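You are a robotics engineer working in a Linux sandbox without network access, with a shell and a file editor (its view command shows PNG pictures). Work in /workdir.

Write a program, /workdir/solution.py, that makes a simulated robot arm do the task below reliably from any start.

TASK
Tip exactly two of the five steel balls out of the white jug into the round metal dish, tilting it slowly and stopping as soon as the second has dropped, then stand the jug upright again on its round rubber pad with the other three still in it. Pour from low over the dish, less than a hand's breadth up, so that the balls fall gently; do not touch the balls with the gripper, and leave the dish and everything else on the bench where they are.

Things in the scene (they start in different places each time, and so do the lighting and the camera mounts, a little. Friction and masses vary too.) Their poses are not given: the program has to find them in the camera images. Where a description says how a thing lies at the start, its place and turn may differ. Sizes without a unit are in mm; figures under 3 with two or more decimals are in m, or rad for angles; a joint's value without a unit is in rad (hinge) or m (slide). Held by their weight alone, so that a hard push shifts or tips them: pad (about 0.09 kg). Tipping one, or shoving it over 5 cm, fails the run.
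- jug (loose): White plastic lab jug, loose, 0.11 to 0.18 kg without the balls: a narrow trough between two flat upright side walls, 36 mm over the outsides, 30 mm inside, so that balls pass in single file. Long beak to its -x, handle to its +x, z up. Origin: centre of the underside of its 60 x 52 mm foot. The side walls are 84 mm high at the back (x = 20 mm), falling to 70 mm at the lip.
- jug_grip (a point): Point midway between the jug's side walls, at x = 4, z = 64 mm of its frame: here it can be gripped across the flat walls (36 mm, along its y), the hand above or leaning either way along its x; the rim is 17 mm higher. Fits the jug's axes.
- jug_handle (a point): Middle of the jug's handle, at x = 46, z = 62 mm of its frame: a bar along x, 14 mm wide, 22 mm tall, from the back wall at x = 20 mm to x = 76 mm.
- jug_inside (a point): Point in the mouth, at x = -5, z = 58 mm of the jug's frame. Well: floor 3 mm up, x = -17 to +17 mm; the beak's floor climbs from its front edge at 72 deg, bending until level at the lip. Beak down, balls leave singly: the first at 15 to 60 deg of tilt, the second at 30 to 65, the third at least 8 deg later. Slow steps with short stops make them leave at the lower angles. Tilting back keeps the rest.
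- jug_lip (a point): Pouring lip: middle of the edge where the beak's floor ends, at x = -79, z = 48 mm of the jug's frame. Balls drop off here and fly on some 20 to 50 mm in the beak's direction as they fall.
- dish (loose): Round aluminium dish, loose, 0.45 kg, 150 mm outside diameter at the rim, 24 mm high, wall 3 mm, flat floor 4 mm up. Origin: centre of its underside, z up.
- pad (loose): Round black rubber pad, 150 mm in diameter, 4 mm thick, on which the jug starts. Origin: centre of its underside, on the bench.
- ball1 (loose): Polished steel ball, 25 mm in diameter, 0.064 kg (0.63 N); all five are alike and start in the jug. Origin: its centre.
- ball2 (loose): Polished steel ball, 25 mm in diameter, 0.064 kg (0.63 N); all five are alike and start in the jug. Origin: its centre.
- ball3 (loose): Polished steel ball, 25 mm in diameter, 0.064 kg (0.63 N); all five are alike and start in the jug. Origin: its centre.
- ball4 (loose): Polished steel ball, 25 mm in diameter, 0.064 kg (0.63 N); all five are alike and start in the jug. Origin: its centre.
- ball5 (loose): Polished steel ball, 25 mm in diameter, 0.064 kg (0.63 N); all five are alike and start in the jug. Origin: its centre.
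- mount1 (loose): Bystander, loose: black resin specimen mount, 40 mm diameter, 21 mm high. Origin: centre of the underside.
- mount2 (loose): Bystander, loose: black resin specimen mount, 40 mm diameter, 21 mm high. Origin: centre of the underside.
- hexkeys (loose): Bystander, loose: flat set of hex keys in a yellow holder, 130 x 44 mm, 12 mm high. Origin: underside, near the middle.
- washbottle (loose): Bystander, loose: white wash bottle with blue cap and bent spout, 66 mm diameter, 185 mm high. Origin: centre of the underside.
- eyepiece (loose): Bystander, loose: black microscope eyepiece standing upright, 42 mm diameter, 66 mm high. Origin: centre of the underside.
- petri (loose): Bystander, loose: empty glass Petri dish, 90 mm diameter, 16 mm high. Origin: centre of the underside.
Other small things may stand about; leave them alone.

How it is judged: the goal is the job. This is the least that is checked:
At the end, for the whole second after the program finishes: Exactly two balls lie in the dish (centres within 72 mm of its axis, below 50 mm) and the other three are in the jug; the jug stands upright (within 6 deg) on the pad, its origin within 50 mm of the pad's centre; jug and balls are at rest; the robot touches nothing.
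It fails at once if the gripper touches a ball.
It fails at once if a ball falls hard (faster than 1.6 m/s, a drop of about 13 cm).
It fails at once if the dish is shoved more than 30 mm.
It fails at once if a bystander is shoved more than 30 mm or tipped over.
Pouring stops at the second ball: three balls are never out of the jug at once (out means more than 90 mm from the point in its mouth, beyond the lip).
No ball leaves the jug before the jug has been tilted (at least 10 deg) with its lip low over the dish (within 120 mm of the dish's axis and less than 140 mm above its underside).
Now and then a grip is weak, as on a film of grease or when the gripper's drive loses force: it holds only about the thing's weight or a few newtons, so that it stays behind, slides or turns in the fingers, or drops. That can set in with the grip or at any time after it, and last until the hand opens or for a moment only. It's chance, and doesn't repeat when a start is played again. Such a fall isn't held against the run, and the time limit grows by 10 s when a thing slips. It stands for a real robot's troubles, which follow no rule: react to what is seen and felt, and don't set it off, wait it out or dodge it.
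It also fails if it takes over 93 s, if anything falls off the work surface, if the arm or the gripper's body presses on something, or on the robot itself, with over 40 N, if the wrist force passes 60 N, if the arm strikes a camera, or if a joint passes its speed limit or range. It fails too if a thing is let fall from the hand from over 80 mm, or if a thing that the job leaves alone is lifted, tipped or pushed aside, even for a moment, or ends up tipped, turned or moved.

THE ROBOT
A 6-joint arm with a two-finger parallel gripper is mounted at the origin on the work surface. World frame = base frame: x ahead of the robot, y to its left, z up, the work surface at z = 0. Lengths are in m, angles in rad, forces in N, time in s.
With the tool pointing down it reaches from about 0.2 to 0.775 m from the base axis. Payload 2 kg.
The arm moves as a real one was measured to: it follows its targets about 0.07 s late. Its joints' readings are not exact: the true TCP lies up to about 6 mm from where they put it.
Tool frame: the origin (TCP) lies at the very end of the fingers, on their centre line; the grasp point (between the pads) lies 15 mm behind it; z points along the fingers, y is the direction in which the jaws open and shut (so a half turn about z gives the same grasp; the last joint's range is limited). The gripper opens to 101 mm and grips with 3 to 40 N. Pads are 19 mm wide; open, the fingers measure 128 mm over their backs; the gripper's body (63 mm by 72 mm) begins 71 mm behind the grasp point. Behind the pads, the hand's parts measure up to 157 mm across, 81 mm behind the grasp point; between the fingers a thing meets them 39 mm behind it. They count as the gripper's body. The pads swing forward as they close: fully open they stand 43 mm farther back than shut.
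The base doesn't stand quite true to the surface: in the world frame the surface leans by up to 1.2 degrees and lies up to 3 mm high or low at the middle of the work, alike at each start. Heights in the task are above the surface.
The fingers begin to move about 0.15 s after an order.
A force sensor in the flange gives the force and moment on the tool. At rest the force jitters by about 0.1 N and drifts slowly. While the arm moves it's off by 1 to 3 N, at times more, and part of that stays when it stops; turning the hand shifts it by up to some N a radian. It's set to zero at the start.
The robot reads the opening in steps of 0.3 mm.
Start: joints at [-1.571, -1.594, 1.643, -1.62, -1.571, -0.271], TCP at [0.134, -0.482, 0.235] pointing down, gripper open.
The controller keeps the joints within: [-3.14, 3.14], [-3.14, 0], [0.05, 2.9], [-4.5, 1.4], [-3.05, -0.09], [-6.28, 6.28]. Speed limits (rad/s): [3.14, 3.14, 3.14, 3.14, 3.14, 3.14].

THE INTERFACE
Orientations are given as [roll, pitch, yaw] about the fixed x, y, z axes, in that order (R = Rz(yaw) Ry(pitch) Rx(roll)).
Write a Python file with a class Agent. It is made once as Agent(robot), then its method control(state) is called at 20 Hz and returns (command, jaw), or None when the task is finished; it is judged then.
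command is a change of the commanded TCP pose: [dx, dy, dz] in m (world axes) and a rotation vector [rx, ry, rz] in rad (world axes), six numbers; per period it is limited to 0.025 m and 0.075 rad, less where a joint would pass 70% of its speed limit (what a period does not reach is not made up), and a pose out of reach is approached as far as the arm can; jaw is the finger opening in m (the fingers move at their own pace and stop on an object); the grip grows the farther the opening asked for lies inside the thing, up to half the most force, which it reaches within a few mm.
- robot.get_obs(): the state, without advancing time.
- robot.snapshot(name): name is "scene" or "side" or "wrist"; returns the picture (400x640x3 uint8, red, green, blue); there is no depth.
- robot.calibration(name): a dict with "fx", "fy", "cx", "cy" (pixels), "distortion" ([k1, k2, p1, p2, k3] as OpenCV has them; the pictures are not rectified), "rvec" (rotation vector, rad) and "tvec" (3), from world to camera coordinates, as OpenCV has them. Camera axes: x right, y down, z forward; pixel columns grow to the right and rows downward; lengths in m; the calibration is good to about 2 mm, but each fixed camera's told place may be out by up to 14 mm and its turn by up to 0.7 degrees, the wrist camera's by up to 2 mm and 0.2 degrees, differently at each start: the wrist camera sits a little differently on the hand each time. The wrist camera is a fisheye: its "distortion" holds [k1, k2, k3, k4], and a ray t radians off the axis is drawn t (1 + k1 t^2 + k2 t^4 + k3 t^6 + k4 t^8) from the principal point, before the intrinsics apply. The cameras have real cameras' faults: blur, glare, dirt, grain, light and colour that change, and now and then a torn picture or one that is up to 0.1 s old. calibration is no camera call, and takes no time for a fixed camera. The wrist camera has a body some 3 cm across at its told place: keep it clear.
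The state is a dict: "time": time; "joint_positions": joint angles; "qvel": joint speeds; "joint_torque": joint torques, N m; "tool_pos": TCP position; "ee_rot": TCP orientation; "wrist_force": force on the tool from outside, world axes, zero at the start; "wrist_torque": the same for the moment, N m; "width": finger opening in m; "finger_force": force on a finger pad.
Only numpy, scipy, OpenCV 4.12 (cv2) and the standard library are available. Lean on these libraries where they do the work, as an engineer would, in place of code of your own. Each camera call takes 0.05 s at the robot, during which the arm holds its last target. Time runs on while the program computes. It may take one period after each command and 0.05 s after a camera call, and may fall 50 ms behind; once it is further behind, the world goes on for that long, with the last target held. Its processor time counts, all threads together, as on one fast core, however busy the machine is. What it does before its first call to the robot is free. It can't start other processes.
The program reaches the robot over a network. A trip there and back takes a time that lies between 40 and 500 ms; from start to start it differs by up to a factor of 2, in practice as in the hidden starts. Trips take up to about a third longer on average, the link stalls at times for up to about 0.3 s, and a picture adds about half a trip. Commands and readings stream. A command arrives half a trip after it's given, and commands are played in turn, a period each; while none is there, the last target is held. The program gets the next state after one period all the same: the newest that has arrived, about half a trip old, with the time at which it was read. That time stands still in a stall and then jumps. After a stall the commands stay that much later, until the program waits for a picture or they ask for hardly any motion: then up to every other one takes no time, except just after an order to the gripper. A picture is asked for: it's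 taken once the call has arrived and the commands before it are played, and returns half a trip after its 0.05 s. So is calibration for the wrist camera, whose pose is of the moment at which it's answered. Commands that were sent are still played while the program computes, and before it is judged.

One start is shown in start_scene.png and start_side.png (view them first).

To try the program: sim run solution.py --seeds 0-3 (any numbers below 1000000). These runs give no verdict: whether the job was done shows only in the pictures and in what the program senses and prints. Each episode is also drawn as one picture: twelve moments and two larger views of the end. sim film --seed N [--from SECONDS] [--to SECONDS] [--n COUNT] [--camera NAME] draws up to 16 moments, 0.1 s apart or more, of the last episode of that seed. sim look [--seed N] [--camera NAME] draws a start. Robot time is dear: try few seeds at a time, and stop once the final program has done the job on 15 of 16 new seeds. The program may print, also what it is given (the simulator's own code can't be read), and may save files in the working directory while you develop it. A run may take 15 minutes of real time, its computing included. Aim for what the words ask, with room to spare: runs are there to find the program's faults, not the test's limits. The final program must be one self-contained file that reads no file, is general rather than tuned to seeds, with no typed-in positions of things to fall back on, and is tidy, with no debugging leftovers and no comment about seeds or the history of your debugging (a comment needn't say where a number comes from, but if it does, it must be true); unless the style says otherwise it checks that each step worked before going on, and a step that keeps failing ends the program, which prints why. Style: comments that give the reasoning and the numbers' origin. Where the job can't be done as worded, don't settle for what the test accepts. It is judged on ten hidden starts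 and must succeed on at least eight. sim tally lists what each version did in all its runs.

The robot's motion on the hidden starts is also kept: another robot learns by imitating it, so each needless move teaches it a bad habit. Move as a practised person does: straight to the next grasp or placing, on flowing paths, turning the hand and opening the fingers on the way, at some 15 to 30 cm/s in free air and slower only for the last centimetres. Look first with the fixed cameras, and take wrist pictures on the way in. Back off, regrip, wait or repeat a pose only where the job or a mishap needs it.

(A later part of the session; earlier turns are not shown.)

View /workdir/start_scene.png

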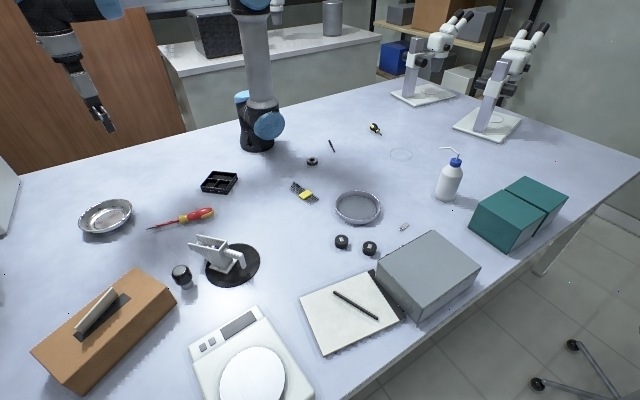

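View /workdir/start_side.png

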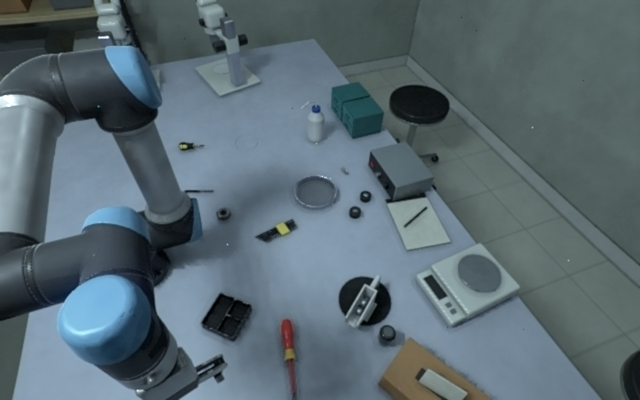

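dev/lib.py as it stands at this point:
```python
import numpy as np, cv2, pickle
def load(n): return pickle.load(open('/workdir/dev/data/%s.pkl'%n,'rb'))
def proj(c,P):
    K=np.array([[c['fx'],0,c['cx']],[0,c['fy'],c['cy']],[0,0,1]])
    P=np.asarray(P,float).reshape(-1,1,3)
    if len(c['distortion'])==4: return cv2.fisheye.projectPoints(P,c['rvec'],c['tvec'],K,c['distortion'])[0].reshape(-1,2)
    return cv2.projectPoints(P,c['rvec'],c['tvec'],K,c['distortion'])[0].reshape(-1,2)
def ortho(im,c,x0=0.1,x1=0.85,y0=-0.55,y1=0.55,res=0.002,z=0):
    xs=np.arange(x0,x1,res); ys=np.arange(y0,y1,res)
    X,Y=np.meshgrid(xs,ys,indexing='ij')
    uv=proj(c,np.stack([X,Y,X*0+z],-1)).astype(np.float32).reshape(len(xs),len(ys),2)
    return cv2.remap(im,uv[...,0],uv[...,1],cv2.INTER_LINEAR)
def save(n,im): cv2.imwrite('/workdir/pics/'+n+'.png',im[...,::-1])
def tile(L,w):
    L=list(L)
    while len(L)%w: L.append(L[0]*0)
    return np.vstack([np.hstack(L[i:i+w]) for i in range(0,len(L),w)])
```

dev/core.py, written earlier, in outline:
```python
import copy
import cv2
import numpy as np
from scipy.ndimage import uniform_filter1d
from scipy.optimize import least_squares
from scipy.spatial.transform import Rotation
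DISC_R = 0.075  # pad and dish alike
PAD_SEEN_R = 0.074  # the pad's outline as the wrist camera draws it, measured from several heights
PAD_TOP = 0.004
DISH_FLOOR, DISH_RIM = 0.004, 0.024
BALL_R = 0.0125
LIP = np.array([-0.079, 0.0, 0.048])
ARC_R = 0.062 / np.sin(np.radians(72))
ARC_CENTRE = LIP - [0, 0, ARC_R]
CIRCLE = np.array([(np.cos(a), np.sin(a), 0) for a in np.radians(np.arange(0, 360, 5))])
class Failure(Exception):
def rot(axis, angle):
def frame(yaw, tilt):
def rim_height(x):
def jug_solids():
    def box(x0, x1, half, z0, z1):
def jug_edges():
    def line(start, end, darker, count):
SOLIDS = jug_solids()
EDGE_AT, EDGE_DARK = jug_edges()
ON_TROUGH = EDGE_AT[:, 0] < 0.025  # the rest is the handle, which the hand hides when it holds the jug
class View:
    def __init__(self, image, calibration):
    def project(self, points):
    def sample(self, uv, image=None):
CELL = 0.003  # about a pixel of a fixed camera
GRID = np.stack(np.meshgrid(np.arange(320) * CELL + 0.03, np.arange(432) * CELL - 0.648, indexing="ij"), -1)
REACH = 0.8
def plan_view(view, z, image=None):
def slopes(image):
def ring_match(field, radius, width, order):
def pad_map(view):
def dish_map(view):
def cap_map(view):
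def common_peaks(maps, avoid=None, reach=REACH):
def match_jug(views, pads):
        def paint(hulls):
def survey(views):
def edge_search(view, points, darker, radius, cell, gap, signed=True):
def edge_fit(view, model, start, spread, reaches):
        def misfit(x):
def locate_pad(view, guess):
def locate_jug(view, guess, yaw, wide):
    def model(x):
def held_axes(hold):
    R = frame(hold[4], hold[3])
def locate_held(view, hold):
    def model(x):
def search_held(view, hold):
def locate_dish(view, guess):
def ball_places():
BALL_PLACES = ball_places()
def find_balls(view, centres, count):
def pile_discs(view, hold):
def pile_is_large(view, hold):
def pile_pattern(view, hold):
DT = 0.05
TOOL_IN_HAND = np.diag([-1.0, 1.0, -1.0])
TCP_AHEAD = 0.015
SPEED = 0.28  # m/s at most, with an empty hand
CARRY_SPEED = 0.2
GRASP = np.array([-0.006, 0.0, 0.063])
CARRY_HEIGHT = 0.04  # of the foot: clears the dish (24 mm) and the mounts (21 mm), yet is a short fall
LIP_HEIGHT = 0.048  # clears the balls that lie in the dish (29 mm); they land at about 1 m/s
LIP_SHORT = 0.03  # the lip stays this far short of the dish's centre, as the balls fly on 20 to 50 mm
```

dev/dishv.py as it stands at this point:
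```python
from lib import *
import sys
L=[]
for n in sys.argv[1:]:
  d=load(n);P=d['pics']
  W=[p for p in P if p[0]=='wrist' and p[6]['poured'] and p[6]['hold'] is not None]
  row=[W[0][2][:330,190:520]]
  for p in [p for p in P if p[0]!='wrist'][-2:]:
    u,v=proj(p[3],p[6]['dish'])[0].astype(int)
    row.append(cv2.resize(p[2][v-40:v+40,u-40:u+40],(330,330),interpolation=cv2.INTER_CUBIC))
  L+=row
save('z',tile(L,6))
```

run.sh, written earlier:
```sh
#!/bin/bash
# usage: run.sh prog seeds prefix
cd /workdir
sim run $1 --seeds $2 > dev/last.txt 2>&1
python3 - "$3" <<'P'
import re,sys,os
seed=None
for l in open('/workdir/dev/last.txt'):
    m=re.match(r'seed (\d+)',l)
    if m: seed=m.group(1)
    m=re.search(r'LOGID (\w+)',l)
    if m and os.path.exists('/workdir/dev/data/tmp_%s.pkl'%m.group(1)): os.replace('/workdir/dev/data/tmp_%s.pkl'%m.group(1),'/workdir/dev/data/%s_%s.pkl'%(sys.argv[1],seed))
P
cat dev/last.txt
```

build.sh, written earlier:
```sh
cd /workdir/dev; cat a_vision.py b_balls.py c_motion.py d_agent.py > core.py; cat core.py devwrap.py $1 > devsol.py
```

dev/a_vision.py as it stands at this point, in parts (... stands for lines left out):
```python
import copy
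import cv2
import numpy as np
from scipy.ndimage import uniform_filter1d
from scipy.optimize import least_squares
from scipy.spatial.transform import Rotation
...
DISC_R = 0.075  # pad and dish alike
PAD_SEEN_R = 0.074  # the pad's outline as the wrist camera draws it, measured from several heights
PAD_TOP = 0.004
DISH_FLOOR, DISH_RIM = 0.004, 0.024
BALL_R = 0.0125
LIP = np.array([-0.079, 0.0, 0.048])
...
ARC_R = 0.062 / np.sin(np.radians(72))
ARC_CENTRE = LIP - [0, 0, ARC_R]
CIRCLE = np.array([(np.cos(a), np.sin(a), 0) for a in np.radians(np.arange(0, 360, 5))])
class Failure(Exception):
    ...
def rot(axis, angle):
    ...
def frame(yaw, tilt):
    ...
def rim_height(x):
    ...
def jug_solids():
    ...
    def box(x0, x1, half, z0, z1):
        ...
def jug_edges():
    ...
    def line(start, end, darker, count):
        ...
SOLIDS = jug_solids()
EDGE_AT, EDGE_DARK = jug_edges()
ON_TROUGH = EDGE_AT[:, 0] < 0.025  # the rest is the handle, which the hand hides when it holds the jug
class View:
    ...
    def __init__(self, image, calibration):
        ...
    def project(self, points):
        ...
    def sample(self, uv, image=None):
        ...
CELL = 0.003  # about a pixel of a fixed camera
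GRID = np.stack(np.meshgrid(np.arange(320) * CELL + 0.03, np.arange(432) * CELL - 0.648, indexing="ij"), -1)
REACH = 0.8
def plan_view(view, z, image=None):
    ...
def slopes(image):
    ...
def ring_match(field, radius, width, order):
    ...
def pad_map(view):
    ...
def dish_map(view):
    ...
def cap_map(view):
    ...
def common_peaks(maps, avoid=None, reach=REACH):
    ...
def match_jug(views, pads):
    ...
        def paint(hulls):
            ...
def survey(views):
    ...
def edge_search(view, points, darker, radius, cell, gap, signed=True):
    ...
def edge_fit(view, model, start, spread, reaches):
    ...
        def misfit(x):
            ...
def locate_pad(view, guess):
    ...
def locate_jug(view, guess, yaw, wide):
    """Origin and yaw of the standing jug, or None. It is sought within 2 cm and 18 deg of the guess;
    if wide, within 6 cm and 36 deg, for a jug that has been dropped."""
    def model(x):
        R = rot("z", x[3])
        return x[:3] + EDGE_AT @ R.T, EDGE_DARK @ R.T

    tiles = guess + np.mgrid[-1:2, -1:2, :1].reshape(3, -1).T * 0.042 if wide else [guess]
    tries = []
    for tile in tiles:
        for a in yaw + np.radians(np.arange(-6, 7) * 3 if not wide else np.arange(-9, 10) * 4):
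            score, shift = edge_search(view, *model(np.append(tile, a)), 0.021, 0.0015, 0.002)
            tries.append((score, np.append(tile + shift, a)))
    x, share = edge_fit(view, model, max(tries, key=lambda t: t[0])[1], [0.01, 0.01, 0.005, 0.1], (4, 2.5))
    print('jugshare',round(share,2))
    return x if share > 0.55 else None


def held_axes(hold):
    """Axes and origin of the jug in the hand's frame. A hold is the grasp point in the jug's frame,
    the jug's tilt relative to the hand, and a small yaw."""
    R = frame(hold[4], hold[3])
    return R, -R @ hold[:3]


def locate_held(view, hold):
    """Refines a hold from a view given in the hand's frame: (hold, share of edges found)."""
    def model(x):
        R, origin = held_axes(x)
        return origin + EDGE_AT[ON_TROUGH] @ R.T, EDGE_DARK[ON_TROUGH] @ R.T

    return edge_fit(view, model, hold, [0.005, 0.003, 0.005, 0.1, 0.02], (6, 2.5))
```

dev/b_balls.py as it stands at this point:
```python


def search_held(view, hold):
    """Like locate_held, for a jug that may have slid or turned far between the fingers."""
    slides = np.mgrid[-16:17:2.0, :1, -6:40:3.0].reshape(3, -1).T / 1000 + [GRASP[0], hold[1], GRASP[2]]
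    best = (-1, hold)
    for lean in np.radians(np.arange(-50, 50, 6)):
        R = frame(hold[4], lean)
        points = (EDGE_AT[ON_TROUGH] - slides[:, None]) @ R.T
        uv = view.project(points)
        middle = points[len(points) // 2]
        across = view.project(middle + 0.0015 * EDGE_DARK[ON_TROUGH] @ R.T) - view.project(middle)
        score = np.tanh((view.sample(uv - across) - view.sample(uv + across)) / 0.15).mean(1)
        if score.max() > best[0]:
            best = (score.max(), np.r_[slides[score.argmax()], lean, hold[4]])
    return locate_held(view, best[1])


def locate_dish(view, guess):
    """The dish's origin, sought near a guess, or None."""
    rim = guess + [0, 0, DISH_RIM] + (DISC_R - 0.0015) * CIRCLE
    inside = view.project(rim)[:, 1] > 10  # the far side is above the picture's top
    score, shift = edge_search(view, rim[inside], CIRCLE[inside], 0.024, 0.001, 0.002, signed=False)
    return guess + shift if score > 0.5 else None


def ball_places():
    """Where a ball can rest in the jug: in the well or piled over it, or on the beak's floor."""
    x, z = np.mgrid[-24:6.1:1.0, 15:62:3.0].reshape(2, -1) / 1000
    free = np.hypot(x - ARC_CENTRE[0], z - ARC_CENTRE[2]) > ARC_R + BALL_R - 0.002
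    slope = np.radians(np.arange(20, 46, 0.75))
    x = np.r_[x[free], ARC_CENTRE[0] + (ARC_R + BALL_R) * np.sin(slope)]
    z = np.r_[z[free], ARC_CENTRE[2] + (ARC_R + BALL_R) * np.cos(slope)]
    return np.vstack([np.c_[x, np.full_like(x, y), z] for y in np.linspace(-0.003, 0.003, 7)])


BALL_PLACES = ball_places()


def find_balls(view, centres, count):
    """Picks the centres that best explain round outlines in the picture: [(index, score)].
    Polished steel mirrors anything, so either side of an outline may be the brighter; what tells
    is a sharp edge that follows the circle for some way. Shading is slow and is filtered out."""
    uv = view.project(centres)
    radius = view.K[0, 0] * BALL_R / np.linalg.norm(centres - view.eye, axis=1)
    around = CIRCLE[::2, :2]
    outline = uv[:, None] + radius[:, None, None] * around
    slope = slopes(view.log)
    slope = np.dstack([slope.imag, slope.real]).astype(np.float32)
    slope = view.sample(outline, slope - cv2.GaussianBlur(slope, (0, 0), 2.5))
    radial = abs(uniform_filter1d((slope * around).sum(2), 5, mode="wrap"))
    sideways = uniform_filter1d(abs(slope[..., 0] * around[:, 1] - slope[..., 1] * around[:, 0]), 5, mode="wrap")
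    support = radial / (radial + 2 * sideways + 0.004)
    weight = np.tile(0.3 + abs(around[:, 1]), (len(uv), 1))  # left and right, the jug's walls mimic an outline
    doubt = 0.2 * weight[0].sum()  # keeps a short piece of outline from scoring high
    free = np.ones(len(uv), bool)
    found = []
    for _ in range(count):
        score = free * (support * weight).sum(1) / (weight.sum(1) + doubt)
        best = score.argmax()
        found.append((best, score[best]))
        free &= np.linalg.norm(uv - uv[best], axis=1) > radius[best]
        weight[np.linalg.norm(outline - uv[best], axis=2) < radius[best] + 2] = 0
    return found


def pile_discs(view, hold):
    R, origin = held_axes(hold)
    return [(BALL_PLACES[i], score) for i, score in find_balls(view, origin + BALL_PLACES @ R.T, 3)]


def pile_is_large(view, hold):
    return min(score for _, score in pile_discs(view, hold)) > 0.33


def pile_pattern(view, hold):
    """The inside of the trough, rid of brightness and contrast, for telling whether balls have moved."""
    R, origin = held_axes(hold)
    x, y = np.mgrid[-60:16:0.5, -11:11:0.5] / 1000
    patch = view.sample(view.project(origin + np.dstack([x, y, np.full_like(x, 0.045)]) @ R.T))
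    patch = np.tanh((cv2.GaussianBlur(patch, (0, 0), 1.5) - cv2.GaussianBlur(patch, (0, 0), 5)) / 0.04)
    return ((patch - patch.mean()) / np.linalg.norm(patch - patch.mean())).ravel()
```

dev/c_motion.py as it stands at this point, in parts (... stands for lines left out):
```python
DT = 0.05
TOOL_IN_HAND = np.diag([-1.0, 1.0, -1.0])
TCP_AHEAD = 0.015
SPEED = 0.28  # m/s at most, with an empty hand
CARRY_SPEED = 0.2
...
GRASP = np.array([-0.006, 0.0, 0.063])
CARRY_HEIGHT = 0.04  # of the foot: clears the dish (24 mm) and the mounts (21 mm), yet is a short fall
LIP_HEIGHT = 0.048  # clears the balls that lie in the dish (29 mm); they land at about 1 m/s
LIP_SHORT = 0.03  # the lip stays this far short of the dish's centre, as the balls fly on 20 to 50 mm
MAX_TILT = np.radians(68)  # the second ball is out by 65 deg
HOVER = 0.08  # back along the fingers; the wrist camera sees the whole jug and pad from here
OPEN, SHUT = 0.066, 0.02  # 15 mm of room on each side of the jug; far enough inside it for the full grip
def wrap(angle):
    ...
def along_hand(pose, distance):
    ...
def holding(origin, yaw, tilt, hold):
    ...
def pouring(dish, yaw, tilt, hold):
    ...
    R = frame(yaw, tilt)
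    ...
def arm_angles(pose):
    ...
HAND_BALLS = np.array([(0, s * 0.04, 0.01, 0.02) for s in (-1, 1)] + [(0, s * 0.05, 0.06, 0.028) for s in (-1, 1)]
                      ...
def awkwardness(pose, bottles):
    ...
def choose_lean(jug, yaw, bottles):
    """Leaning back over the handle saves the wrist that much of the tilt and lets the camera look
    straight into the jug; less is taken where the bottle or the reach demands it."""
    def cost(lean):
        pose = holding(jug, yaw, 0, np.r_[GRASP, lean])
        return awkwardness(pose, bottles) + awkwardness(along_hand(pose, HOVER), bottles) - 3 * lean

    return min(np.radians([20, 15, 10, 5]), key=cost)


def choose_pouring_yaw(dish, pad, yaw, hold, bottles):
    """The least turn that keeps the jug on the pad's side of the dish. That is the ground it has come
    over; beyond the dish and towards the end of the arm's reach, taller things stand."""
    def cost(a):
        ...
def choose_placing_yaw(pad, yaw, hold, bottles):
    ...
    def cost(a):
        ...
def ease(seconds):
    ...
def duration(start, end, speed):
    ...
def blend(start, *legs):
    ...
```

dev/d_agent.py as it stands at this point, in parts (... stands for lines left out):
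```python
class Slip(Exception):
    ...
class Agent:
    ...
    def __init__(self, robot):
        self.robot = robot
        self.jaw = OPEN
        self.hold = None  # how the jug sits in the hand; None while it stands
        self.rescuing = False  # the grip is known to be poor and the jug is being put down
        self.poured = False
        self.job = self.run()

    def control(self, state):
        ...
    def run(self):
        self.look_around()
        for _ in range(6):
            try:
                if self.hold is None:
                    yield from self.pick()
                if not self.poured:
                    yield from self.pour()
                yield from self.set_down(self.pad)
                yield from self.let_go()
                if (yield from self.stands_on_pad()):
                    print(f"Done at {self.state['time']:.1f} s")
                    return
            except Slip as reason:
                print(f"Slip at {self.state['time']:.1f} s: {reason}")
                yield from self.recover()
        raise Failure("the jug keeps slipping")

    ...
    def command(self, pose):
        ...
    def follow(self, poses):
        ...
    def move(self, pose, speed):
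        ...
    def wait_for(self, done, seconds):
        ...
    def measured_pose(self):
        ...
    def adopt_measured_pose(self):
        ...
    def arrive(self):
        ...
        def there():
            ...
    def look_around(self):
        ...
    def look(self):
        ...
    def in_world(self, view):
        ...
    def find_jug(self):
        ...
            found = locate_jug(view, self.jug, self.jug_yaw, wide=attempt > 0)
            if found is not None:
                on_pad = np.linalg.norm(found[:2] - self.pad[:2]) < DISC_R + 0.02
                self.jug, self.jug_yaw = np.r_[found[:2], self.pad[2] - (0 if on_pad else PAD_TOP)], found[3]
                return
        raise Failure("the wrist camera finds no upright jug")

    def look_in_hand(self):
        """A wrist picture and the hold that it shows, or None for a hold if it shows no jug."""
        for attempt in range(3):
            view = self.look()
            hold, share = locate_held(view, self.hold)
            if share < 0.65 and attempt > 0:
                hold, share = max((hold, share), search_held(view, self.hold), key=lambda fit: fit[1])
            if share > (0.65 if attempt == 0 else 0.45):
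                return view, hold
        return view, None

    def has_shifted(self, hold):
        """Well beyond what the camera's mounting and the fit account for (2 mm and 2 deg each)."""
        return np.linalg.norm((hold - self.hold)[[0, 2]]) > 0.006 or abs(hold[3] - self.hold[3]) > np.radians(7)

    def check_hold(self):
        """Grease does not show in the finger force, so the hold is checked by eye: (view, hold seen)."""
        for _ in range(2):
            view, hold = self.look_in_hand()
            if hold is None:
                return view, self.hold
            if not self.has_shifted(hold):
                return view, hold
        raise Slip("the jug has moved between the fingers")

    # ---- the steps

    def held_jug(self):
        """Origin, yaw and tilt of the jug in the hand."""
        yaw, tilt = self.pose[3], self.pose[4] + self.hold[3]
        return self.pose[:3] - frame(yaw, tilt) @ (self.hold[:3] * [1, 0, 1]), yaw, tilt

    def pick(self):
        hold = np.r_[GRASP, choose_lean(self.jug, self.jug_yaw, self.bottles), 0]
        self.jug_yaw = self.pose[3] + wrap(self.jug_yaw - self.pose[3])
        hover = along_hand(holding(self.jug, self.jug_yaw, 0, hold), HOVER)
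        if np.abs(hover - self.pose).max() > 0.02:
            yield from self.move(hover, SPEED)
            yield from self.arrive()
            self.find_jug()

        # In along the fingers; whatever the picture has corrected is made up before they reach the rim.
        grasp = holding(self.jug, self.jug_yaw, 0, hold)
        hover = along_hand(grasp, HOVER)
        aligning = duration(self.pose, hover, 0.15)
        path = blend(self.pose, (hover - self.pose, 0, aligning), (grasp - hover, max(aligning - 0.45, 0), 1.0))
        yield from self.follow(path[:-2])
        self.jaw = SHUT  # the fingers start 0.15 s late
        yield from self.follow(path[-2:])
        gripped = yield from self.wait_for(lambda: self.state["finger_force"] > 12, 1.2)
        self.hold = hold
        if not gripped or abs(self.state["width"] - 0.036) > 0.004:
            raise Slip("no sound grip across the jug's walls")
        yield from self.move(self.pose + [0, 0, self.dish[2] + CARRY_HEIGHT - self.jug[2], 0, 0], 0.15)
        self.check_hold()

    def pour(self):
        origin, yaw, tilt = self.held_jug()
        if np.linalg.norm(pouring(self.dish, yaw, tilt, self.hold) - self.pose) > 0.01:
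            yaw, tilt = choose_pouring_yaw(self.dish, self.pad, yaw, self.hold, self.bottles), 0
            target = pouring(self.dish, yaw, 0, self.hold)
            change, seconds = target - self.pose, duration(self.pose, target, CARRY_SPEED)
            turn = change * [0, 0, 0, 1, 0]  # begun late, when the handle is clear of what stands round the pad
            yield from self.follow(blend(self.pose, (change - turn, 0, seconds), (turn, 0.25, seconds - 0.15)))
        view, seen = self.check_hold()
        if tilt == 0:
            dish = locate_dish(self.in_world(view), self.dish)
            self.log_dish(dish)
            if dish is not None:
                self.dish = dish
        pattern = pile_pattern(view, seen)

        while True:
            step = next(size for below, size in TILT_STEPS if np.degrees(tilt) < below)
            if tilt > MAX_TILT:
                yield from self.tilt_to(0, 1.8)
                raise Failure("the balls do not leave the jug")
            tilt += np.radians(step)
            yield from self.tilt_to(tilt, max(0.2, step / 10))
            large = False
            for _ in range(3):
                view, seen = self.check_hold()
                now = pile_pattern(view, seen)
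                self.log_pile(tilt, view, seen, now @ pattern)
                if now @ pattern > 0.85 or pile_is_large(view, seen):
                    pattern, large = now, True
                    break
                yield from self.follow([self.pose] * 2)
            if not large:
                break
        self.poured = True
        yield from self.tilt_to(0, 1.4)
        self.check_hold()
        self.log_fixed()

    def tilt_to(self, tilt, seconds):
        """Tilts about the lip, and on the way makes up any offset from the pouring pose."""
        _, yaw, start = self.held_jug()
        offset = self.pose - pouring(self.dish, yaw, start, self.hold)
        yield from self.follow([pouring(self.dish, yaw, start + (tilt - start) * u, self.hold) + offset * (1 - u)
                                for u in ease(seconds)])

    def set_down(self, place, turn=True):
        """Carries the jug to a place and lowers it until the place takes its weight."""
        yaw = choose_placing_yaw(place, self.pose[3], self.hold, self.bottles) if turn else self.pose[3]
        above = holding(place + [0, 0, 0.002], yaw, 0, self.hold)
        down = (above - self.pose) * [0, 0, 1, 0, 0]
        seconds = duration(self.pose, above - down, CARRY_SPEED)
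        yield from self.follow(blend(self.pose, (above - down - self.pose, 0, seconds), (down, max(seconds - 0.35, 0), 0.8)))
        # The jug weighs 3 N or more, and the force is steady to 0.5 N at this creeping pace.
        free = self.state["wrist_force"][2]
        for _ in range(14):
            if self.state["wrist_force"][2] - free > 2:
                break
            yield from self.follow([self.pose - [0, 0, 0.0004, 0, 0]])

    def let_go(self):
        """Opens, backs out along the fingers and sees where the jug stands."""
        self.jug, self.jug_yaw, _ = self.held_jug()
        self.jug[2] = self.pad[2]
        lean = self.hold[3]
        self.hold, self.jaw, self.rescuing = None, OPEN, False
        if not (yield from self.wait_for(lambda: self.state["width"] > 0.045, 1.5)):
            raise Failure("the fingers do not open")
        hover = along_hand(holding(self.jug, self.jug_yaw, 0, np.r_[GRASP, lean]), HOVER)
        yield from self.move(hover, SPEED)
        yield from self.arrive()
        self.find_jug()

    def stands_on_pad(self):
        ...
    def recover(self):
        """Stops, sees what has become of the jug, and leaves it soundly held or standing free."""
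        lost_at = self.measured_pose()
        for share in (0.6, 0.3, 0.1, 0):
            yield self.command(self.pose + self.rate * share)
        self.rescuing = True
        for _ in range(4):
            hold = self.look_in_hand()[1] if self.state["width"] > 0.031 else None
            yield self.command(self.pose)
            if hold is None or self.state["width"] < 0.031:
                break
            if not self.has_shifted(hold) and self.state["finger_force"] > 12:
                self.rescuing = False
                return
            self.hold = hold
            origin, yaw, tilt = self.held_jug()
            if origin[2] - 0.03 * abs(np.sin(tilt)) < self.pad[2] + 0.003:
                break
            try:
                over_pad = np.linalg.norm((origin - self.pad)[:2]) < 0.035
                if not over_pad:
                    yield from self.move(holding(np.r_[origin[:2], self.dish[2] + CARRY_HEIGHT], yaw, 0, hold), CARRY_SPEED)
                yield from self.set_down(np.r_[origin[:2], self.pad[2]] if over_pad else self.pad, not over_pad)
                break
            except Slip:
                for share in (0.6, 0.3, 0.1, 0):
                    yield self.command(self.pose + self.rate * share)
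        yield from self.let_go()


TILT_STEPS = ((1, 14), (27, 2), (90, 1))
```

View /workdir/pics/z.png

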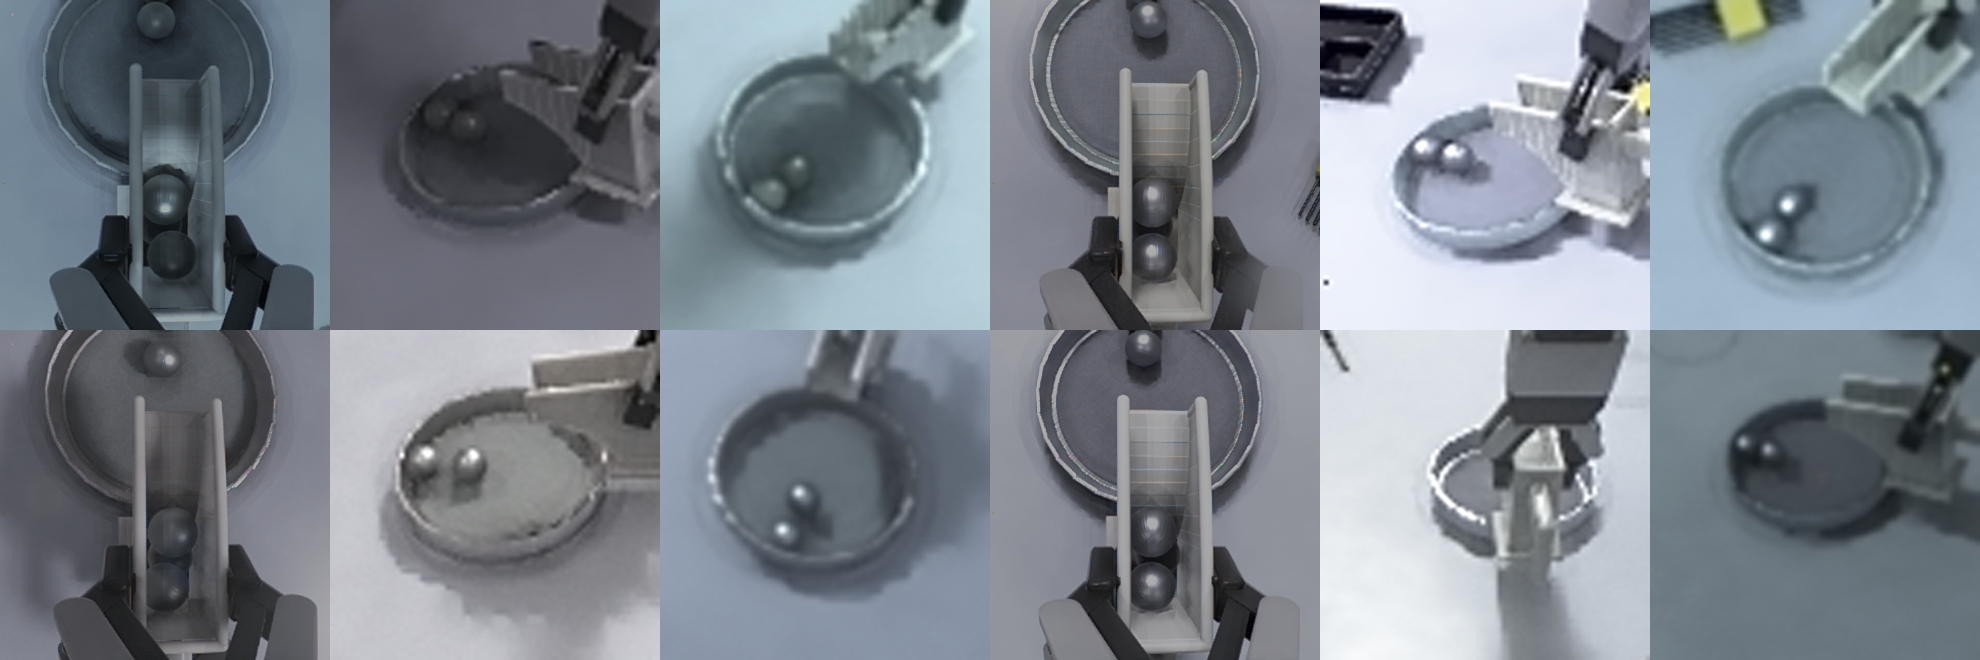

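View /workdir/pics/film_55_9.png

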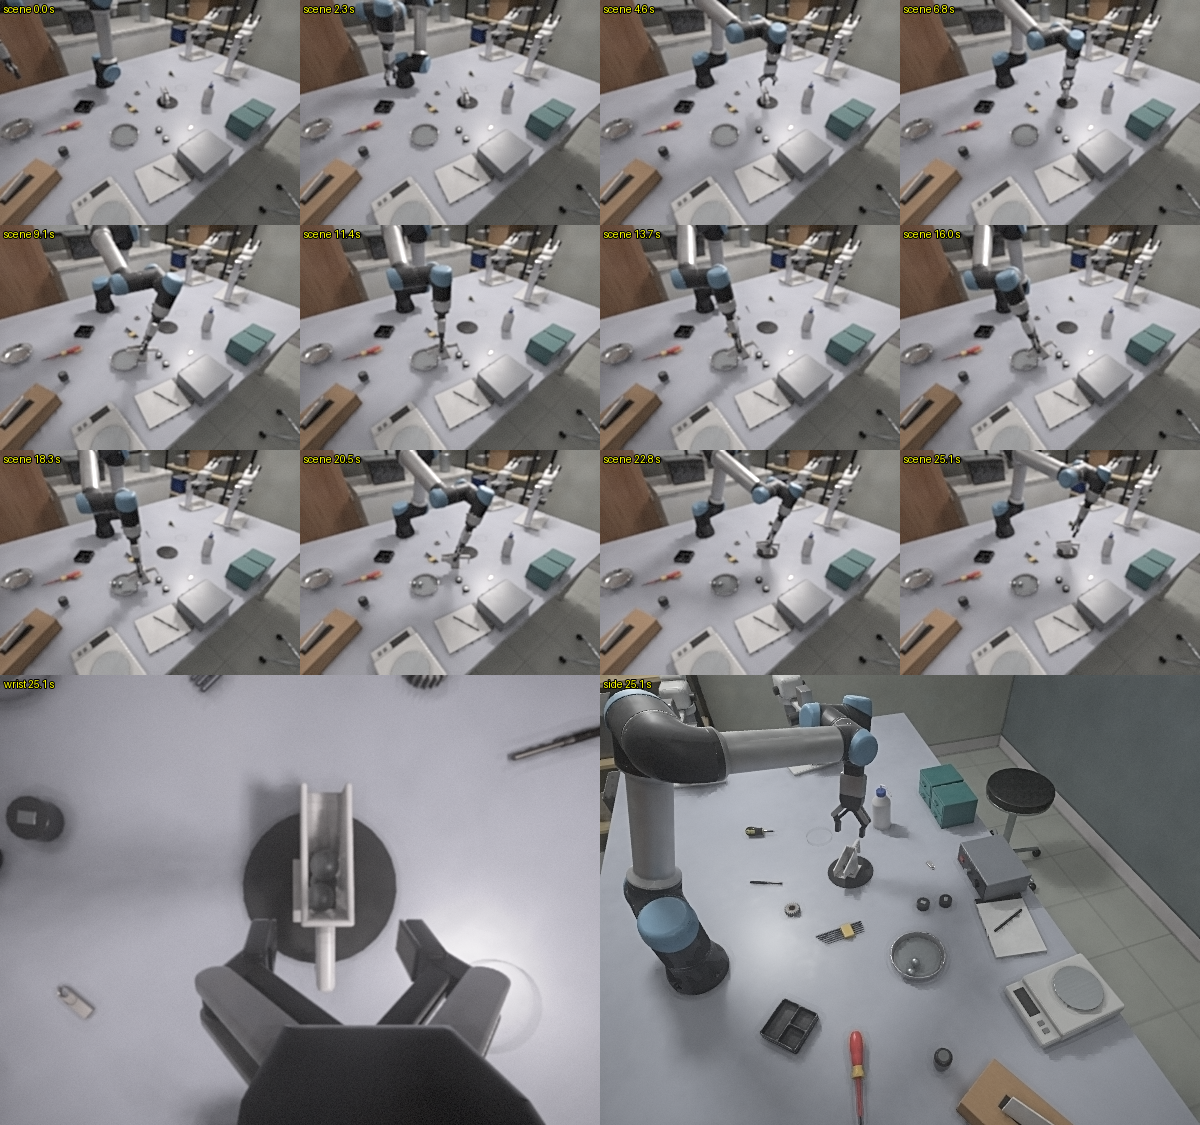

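```bash
cd /workdir/dev; cat > t11.py <<'E'
from lib import *
from core import *
import sys
np.set_printoptions(precision=2,suppress=True,linewidth=220)
cal=load('handcal')
for n in sys.argv[1:]:
  d=load(n);print(n);last=None;C=[];S=[];H=[];T=[];D=[]
  for p in d['pics']:
    if p[0]!='wrist' or p[1]=='hover':continue
    v=View(p[2],cal);h,sh=locate_held(v,p[6]['hold'] if len(p)>6 else np.array([.004,0,.064,.35,0]))
    now=pile_pattern(v,h);C.append(0 if last is None else now@last);last=now;S.append(sh);H.append(h);T.append(p[1]);D.append(min(s for _,s in pile_discs(v,h)))
  print(' tilt',*T);print(' corr',np.array(C));print(' third',np.array(D));print(' share',min(S),np.ptp(H,axis=0)*[1e3,1e3,1e3,57,57])
E
python3 t11.py f1_{7,8,9,10} pourB_6
```

```text
f1_7
 tilt 0 0 14 16 18 20 22 24 26 28 29 30 31 32 33 34 35 36 36 36 0
 corr [ 0.    0.82  0.77  0.99  0.97  0.98  0.97  0.85  0.99  0.83  0.99  0.98  0.99  0.98  0.98  0.98  0.25  0.02  0.28  0.97 -0.07]
 third [0.48 0.51 0.51 0.52 0.52 0.52 0.52 0.51 0.5  0.51 0.51 0.51 0.52 0.52 0.52 0.51 0.46 0.23 0.26 0.26 0.25]
 share 0.6511627906976745 [0.89 0.45 2.92 3.59 0.54]
f1_8
 tilt 0 0 14 16 18 20 22 24 26 28 29 30 31 32 33 34 35 36 37 38 38 38 0
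 corr [ 0.    0.22  0.87  0.99  0.99  0.99  0.99  0.99  0.99  0.99  1.    1.    1.    0.98  1.    0.99  1.    0.56 -0.05  0.62  1.    0.98  0.41]
 third [0.5  0.41 0.43 0.44 0.44 0.44 0.44 0.44 0.43 0.43 0.45 0.43 0.44 0.48 0.47 0.45 0.44 0.41 0.34 0.25 0.26 0.27 0.29]
 share 0.8023255813953488 [0.64 0.61 2.06 2.6  0.32]
f1_9
 tilt 0 0 14 16 18 20 22 22 24 26 28 29 30 30 31 32 33 33 34 35 36 37 38 38 38 38 38 38 0
 corr [0.   0.59 0.88 0.98 0.99 0.98 0.98 0.99 0.99 0.98 0.97 0.97 0.91 0.91 0.99 0.99 0.99 0.99 0.99 0.98 0.9  0.14 0.09 0.87 1.   1.   0.99 0.98 0.11]
 third [0.4  0.49 0.5  0.47 0.49 0.47 0.46 0.45 0.47 0.47 0.47 0.46 0.49 0.46 0.46 0.44 0.47 0.47 0.46 0.47 0.52 0.45 0.22 0.23 0.25 0.25 0.26 0.25 0.25]
 share 0.5813953488372093 [2.49 0.53 3.52 4.98 0.64]
f1_10
 tilt 0 0 14 16 18 20 22 24 26 28 29 30 31 32 33 34 35 36 37 38 39 39 39 0
 corr [ 0.    0.68  0.82  0.98  0.99  0.99  0.98  0.98  0.99  0.99  0.99  1.    1.    0.99  1.    1.    0.99  0.86  0.68 -0.04  0.15  0.99  0.9   0.4 ]
 third [0.46 0.4  0.51 0.48 0.48 0.49 0.45 0.44 0.45 0.46 0.46 0.45 0.47 0.47 0.46 0.46 0.44 0.51 0.49 0.38 0.28 0.25 0.26 0.25]
 share 0.8372093023255814 [0.5  0.34 1.17 1.94 0.39]
pourB_6
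 tilt grip lift t0 11 13 15 17 18 20 22 24 25 27 29 31 32 34 36 38 39 41 43 45 46 48 50 52 53 55 57 59 60 62 64 66 67 69 71 end back
 corr [0.   0.92 0.66 0.92 0.98 0.98 0.95 0.97 0.98 0.92 0.95 0.94 0.94 0.96 0.97 0.97 0.98 0.96 0.06 0.41 0.89 0.94 0.93 0.94 0.96 0.93 0.84 0.79 0.94 0.92 0.93 0.39 0.91 0.92 0.96 0.58 0.66 0.92 0.94 0.75]
 third [0.35 0.43 0.45 0.39 0.36 0.37 0.4  0.38 0.41 0.42 0.43 0.43 0.44 0.45 0.45 0.44 0.45 0.44 0.31 0.27 0.24 0.25 0.27 0.26 0.28 0.29 0.27 0.27 0.28 0.25 0.23 0.23 0.24 0.23 0.26 0.24 0.28 0.29 0.21 0.26]
 share 0.6046511627906976 [1.77 0.49 3.47 5.35 0.51]
```

```bash
cd /workdir/dev; python3 - <<'E'
s=open('a_vision.py').read()
a=s.index('def locate_held')
s=s[:a]+'''def locate_held(view, hold, reaches=(6, 2.5)):
    """Refines a hold from a view given in the hand's frame: (hold, share of the edges found)."""
    def model(x):
        R, origin = held_axes(x)
        return origin + EDGE_AT[ON_TROUGH] @ R.T, EDGE_DARK[ON_TROUGH] @ R.T

    return edge_fit(view, model, hold, [0.003, 0.003, 0.003, 0.03, 0.02], reaches)
'''
s=s.replace("    return x if share > 0.55 else None","    return x if share > 0.42 else None  # in glare only the half that lies against the pad shows")
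open('a_vision.py','w').write(s)

s=open('b_balls.py').read()
a=s.index('def pile_is_large');b=s.index('def pile_pattern')
s=s[:a]+'''def third_ball_score(view, hold):
    return min(score for _, score in pile_discs(view, hold))


def dish_discs(view, dish):
    places = np.mgrid[-60:61:1.5, -60:61:1.5, :1].reshape(3, -1).T / 1000
    places = places[np.linalg.norm(places, axis=1) < 0.06] + dish + [0, 0, DISH_FLOOR + BALL_R]
    uv = view.project(places)
    places = places[uv[:, 1] > 5]
    return [(places[i]-dish, score) for i, score in find_balls(view, places, 3)]


'''+s[b:]
open('b_balls.py','w').write(s)

s=open('c_motion.py').read()
s=s.replace("[20, 15, 10, 5]","[30, 20, 10, 0]")
open('c_motion.py','w').write(s)

s=open('d_agent.py').read()
a=s.index('    def look_in_hand');b=s.index('    # ---- the steps')
s=s[:a]+'''    def look_in_hand(self):
        """A wrist picture, and the new hold if it shows that the jug has moved in the hand, else None.
        Edges come and go with the light, so a new hold must explain clearly more of them than the old."""
        view = self.look()
        _, as_before = locate_held(view, self.seen, reaches=(2.5,))
        hold, share = locate_held(view, self.seen)
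        if share < self.edge_share - 0.15:
            hold, share = max((hold, share), search_held(view, self.seen), key=lambda fit: fit[1])
        self.edge_share = share
        # 6 mm and 8 deg are well beyond what the camera's mounting and the fit account for.
        moved = np.linalg.norm((hold - self.hold)[[0, 2]]) > 0.006 or abs(hold[3] - self.hold[3]) > np.radians(8)
        if moved and share > as_before + 0.1:
            return view, hold
        if not moved and share > as_before + 0.03:
            self.seen = hold
        return view, None

    def checked_look(self):
        """A wrist picture of the jug, sitting as it was grasped. Grease does not show in the finger
        force, so this is checked by eye; twice, as a picture may be torn."""
        for _ in range(2):
            view, moved_to = self.look_in_hand()
            if moved_to is None:
                return view
        raise Slip("the jug has moved between the fingers")

    def two_are_out(self, view):
        """Judged with the jug upright at the dish, where the camera sees into both."""
        in_dish = dish_discs(self.in_world(view), self.dish)
        print('upright', [(np.round(p[:2]*1000).tolist(), round(float(s),2)) for p, s in in_dish], [(round(p[0]*1000),round(float(sc),2)) for p,sc in pile_discs(view,self.seen)])
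        return third_ball_score(view, self.seen) < BALL_SEEN

'''+s[b:]
s=s.replace("        self.hold = hold\n        if not gripped","        self.hold, self.seen, self.edge_share = hold, hold, 0.9\n        if not gripped")
s=s.replace("0, 0], 0.15)\n        self.check_hold()","0, 0], 0.15)\n        self.checked_look()")
a=s.index('        view, seen = self.check_hold()\n        if tilt == 0');b=s.index('    def tilt_to')
s=s[:a]+'''        view = self.checked_look()
        if abs(tilt) < 0.01:
            dish = locate_dish(self.in_world(view), self.dish)
            self.log_dish(dish)
            if dish is not None:
                self.dish = dish
        # After a mishap in the midst of pouring, the balls have to be counted afresh.
        if not self.tilted or third_ball_score(view, self.seen) > BALL_SEEN:
            yield from self.tilt_until_three_are_left(tilt, view)
        yield from self.tilt_to(0, 1.4)
        self.poured = self.two_are_out(self.checked_look())

    def tilt_until_three_are_left(self, tilt, view):
        """Tilts in small steps with a picture after each. The balls mostly jam until two leave within
        0.2 s, too fast to count in passing, and the force wanders by as much as a ball weighs; so
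        whenever the pile stirs, the hand stops until it is still again, and the rest are counted."""
        self.tilted = True
        pile = pile_pattern(view, self.seen)
        while tilt < MAX_TILT:
            step = next(size for below, size in TILT_STEPS if np.degrees(tilt) < below)
            tilt += np.radians(step)
            yield from self.tilt_to(tilt, max(0.2, step / 10))
            before, scores = pile, []
            for _ in range(6):
                view = self.checked_look()
                last, pile = pile, pile_pattern(view, self.seen)
                scores.append(third_ball_score(view, self.seen))
                self.log_pile(tilt, view, self.seen, min(pile @ last, pile @ before))
                if pile @ last > SAME_PILE:
                    break
                yield from self.follow([self.pose] * 2)
            if pile @ before < SAME_PILE and np.mean(scores[-2:]) < BALL_SEEN:
                return
        yield from self.tilt_to(0, 2.0)
        raise Failure("the balls do not leave the jug")

'''+s[b:]
s=s.replace("        self.poured = False\n","        self.tilted = self.poured = False\n")
s=s.replace('''                if not self.poured:
                    yield from self.pour()
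''','''                if not self.poured:
                    yield from self.pour()
                    if not self.poured:
                        continue
''')
a=s.index('        above = holding(place');b=s.index('    def let_go')
s=s[:a]+'''        above = holding(place + [0, 0, 0.004], yaw, 0, self.hold)
        down = (above - self.pose) * [0, 0, 1, 0, 0]
        seconds = duration(self.pose, above - down, CARRY_SPEED)
        path = blend(self.pose, (above - down - self.pose, 0, seconds), (down, max(seconds - 0.35, 0), 0.8))
        # The contact is stiff (some 15 N/mm) and is felt 0.15 s late, so the last 4 mm go at 6 mm/s.
        creep = above - np.outer(np.arange(1, 28), [0, 0, 0.0003, 0, 0])
        free = []
        for pose in np.vstack([path, creep]):
            force = self.state["wrist_force"][2]
            if pose[2] > above[2] + 0.003 or not free:
                free.append(force)
            elif force - np.median(free[-6:]) > 4:
                yield from self.follow([np.r_[self.pose[:2], self.measured_pose()[2], self.pose[3:]]])
                return
            yield from self.follow([pose])

'''+s[b:]
s=s.replace('''            hold = self.look_in_hand()[1] if self.state["width"] > 0.031 else None
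            yield self.command(self.pose)
            if hold is None or self.state["width"] < 0.031:
                break
            if not self.has_shifted(hold) and self.state["finger_force"] > 12:
                self.rescuing = False
                return
            self.hold = hold
''','''            self.edge_share = 1
            hold = self.look_in_hand()[1]
            yield self.command(self.pose)
            print('recover', hold, self.edge_share, self.state["width"], self.state["finger_force"])
            if hold is not None:
                self.hold = self.seen = hold
            if self.state["width"] < 0.031:
                break
            if hold is None and self.state["finger_force"] > 12 and self.edge_share > 0.4:
                self.rescuing = False
                return
            hold = self.hold
''')
s=s.replace("TILT_STEPS = ","BALL_SEEN = 0.33\nSAME_PILE = 0.75\nTILT_STEPS = ")
open('d_agent.py','w').write(s)
E
sed -i 's/if c<.85/if c<.75/' devwrap.py
bash build.sh; ./run.sh dev/devsol.py 11-13 f2 | grep -v drawn;  ./run.sh dev/devsol.py 0 f2 | grep -v drawn
cat > dishv.py <<'E'
from lib import *
import sys
L=[]
for n in sys.argv[1:]:
  d=load(n);P=[p for p in d['pics'] if p[0]=='wrist']
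  W=[p for p in P if p[6]['hold'] is not None]
  if len(W)<2: continue
  L+=[p[2][:,220:520] for p in (P[0],W[-2],W[-1])]
save('z',tile(L,6))
E
python3 dishv.py f2_{0,11,12,13}
```

View /workdir/pics/z.png

```text
seed 11: ran (24.66 s, 0.77 s of it while the program computed)
  peaks (forces smoothed over 0.04 s; joint_speed as a share of its limit): {'wrist_N': 6.07, 'joint_speed': 0.54}
  printed:
    jugshare 0.97
    dish corr [0.014 0.01  0.   ]
      tilt 35 corr 0.68 [(-37, 0.49), (6, 0.42), (-17, 0.34)]
      tilt 35 corr 0.11 [(6, 0.51), (-51, 0.42), (-30, 0.38)]
      tilt 35 corr 0.15 [(-28, 0.52), (-4, 0.41), (-51, 0.26)]
      tilt 35 corr 0.17 [(-4, 0.52), (-28, 0.49), (-43, 0.23)]
    upright [([-37.0, 23.0], 0.53), ([-12.0, 5.0], 0.33), ([-2.0, 26.0], 0.31)] [(-22, 0.56), (6, 0.47), (-8, 0.28)]
    jugshare 0.96
    Done at 23.2 s
    LOGID 0bb5eee6
seed 12: ran (25.72 s, 0.73 s of it while the program computed)
  peaks (forces smoothed over 0.04 s; joint_speed as a share of its limit): {'wrist_N': 5.62, 'joint_speed': 0.46}
  printed:
    jugshare 0.92
    dish corr [ 0.004 -0.01   0.   ]
      tilt 36 corr 0.13 [(-51, 0.41), (1, 0.37), (-13, 0.37)]
      tilt 36 corr 0.02 [(-28, 0.46), (6, 0.41), (5, 0.29)]
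      tilt 36 corr 0.01 [(-30, 0.44), (1, 0.43), (4, 0.26)]
      tilt 36 corr 0.00 [(-30, 0.45), (1, 0.43), (4, 0.25)]
    upright [([48.0, 14.0], 0.29), ([12.0, 52.0], 0.27), ([-4.0, 32.0], 0.26)] [(-21, 0.49), (4, 0.46), (-11, 0.23)]
    jugshare 0.91
    Done at 24.2 s
    LOGID 036efc63
seed 13: ran (31.72 s, 0.91 s of it while the program computed)
  peaks (forces smoothed over 0.04 s; joint_speed as a share of its limit): {'wrist_N': 6.84, 'joint_speed': 0.52}
  printed:
    jugshare 0.79
    dish corr [-0.002  0.002  0.   ]
      tilt 36 corr 0.73 [(-24, 0.48), (-4, 0.51), (-46, 0.45)]
      tilt 36 corr 0.51 [(-6, 0.49), (-41, 0.35), (5, 0.34)]
      tilt 36 corr 0.21 [(-13, 0.41), (-34, 0.43), (0, 0.36)]
      tilt 36 corr 0.21 [(-13, 0.41), (-34, 0.43), (0, 0.37)]
      tilt 54 corr 0.45 [(-34, 0.37), (-18, 0.44), (-5, 0.35)]
      tilt 54 corr 0.48 [(-18, 0.5), (0, 0.34), (-40, 0.24)]
      tilt 54 corr 0.48 [(-18, 0.5), (-5, 0.36), (5, 0.25)]
    upright [([-23.0, 27.0], 0.45), ([-39.0, 45.0], 0.41), ([-40.0, 26.0], 0.37)] [(-17, 0.44), (-3, 0.34), (5, 0.29)]
    jugshare 0.97
    Done at 30.2 s
    LOGID c3434691
3 run
seed 0: ran (24.38 s, 0.55 s of it while the program computed)
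  peaks (forces smoothed over 0.04 s; joint_speed as a share of its limit): {'wrist_N': 6.96, 'joint_speed': 0.59}
  printed:
    jugshare 0.45
    dish corr [0.    0.007 0.   ]
      tilt 37 corr 0.28 [(5, 0.53), (-40, 0.48), (-16, 0.41)]
      tilt 37 corr 0.06 [(-2, 0.51), (-40, 0.43), (-27, 0.44)]
      tilt 37 corr 0.15 [(-6, 0.52), (-27, 0.51), (6, 0.27)]
      tilt 37 corr 0.17 [(-4, 0.54), (-27, 0.55), (-50, 0.24)]
    upright [([-57.0, -16.0], 0.38), ([-26.0, -14.0], 0.37), ([-18.0, 2.0], 0.29)] [(5, 0.53), (-22, 0.52), (-35, 0.24)]
    jugshare 0.7
    Done at 22.9 s
    LOGID 70f83c68
1 run
```

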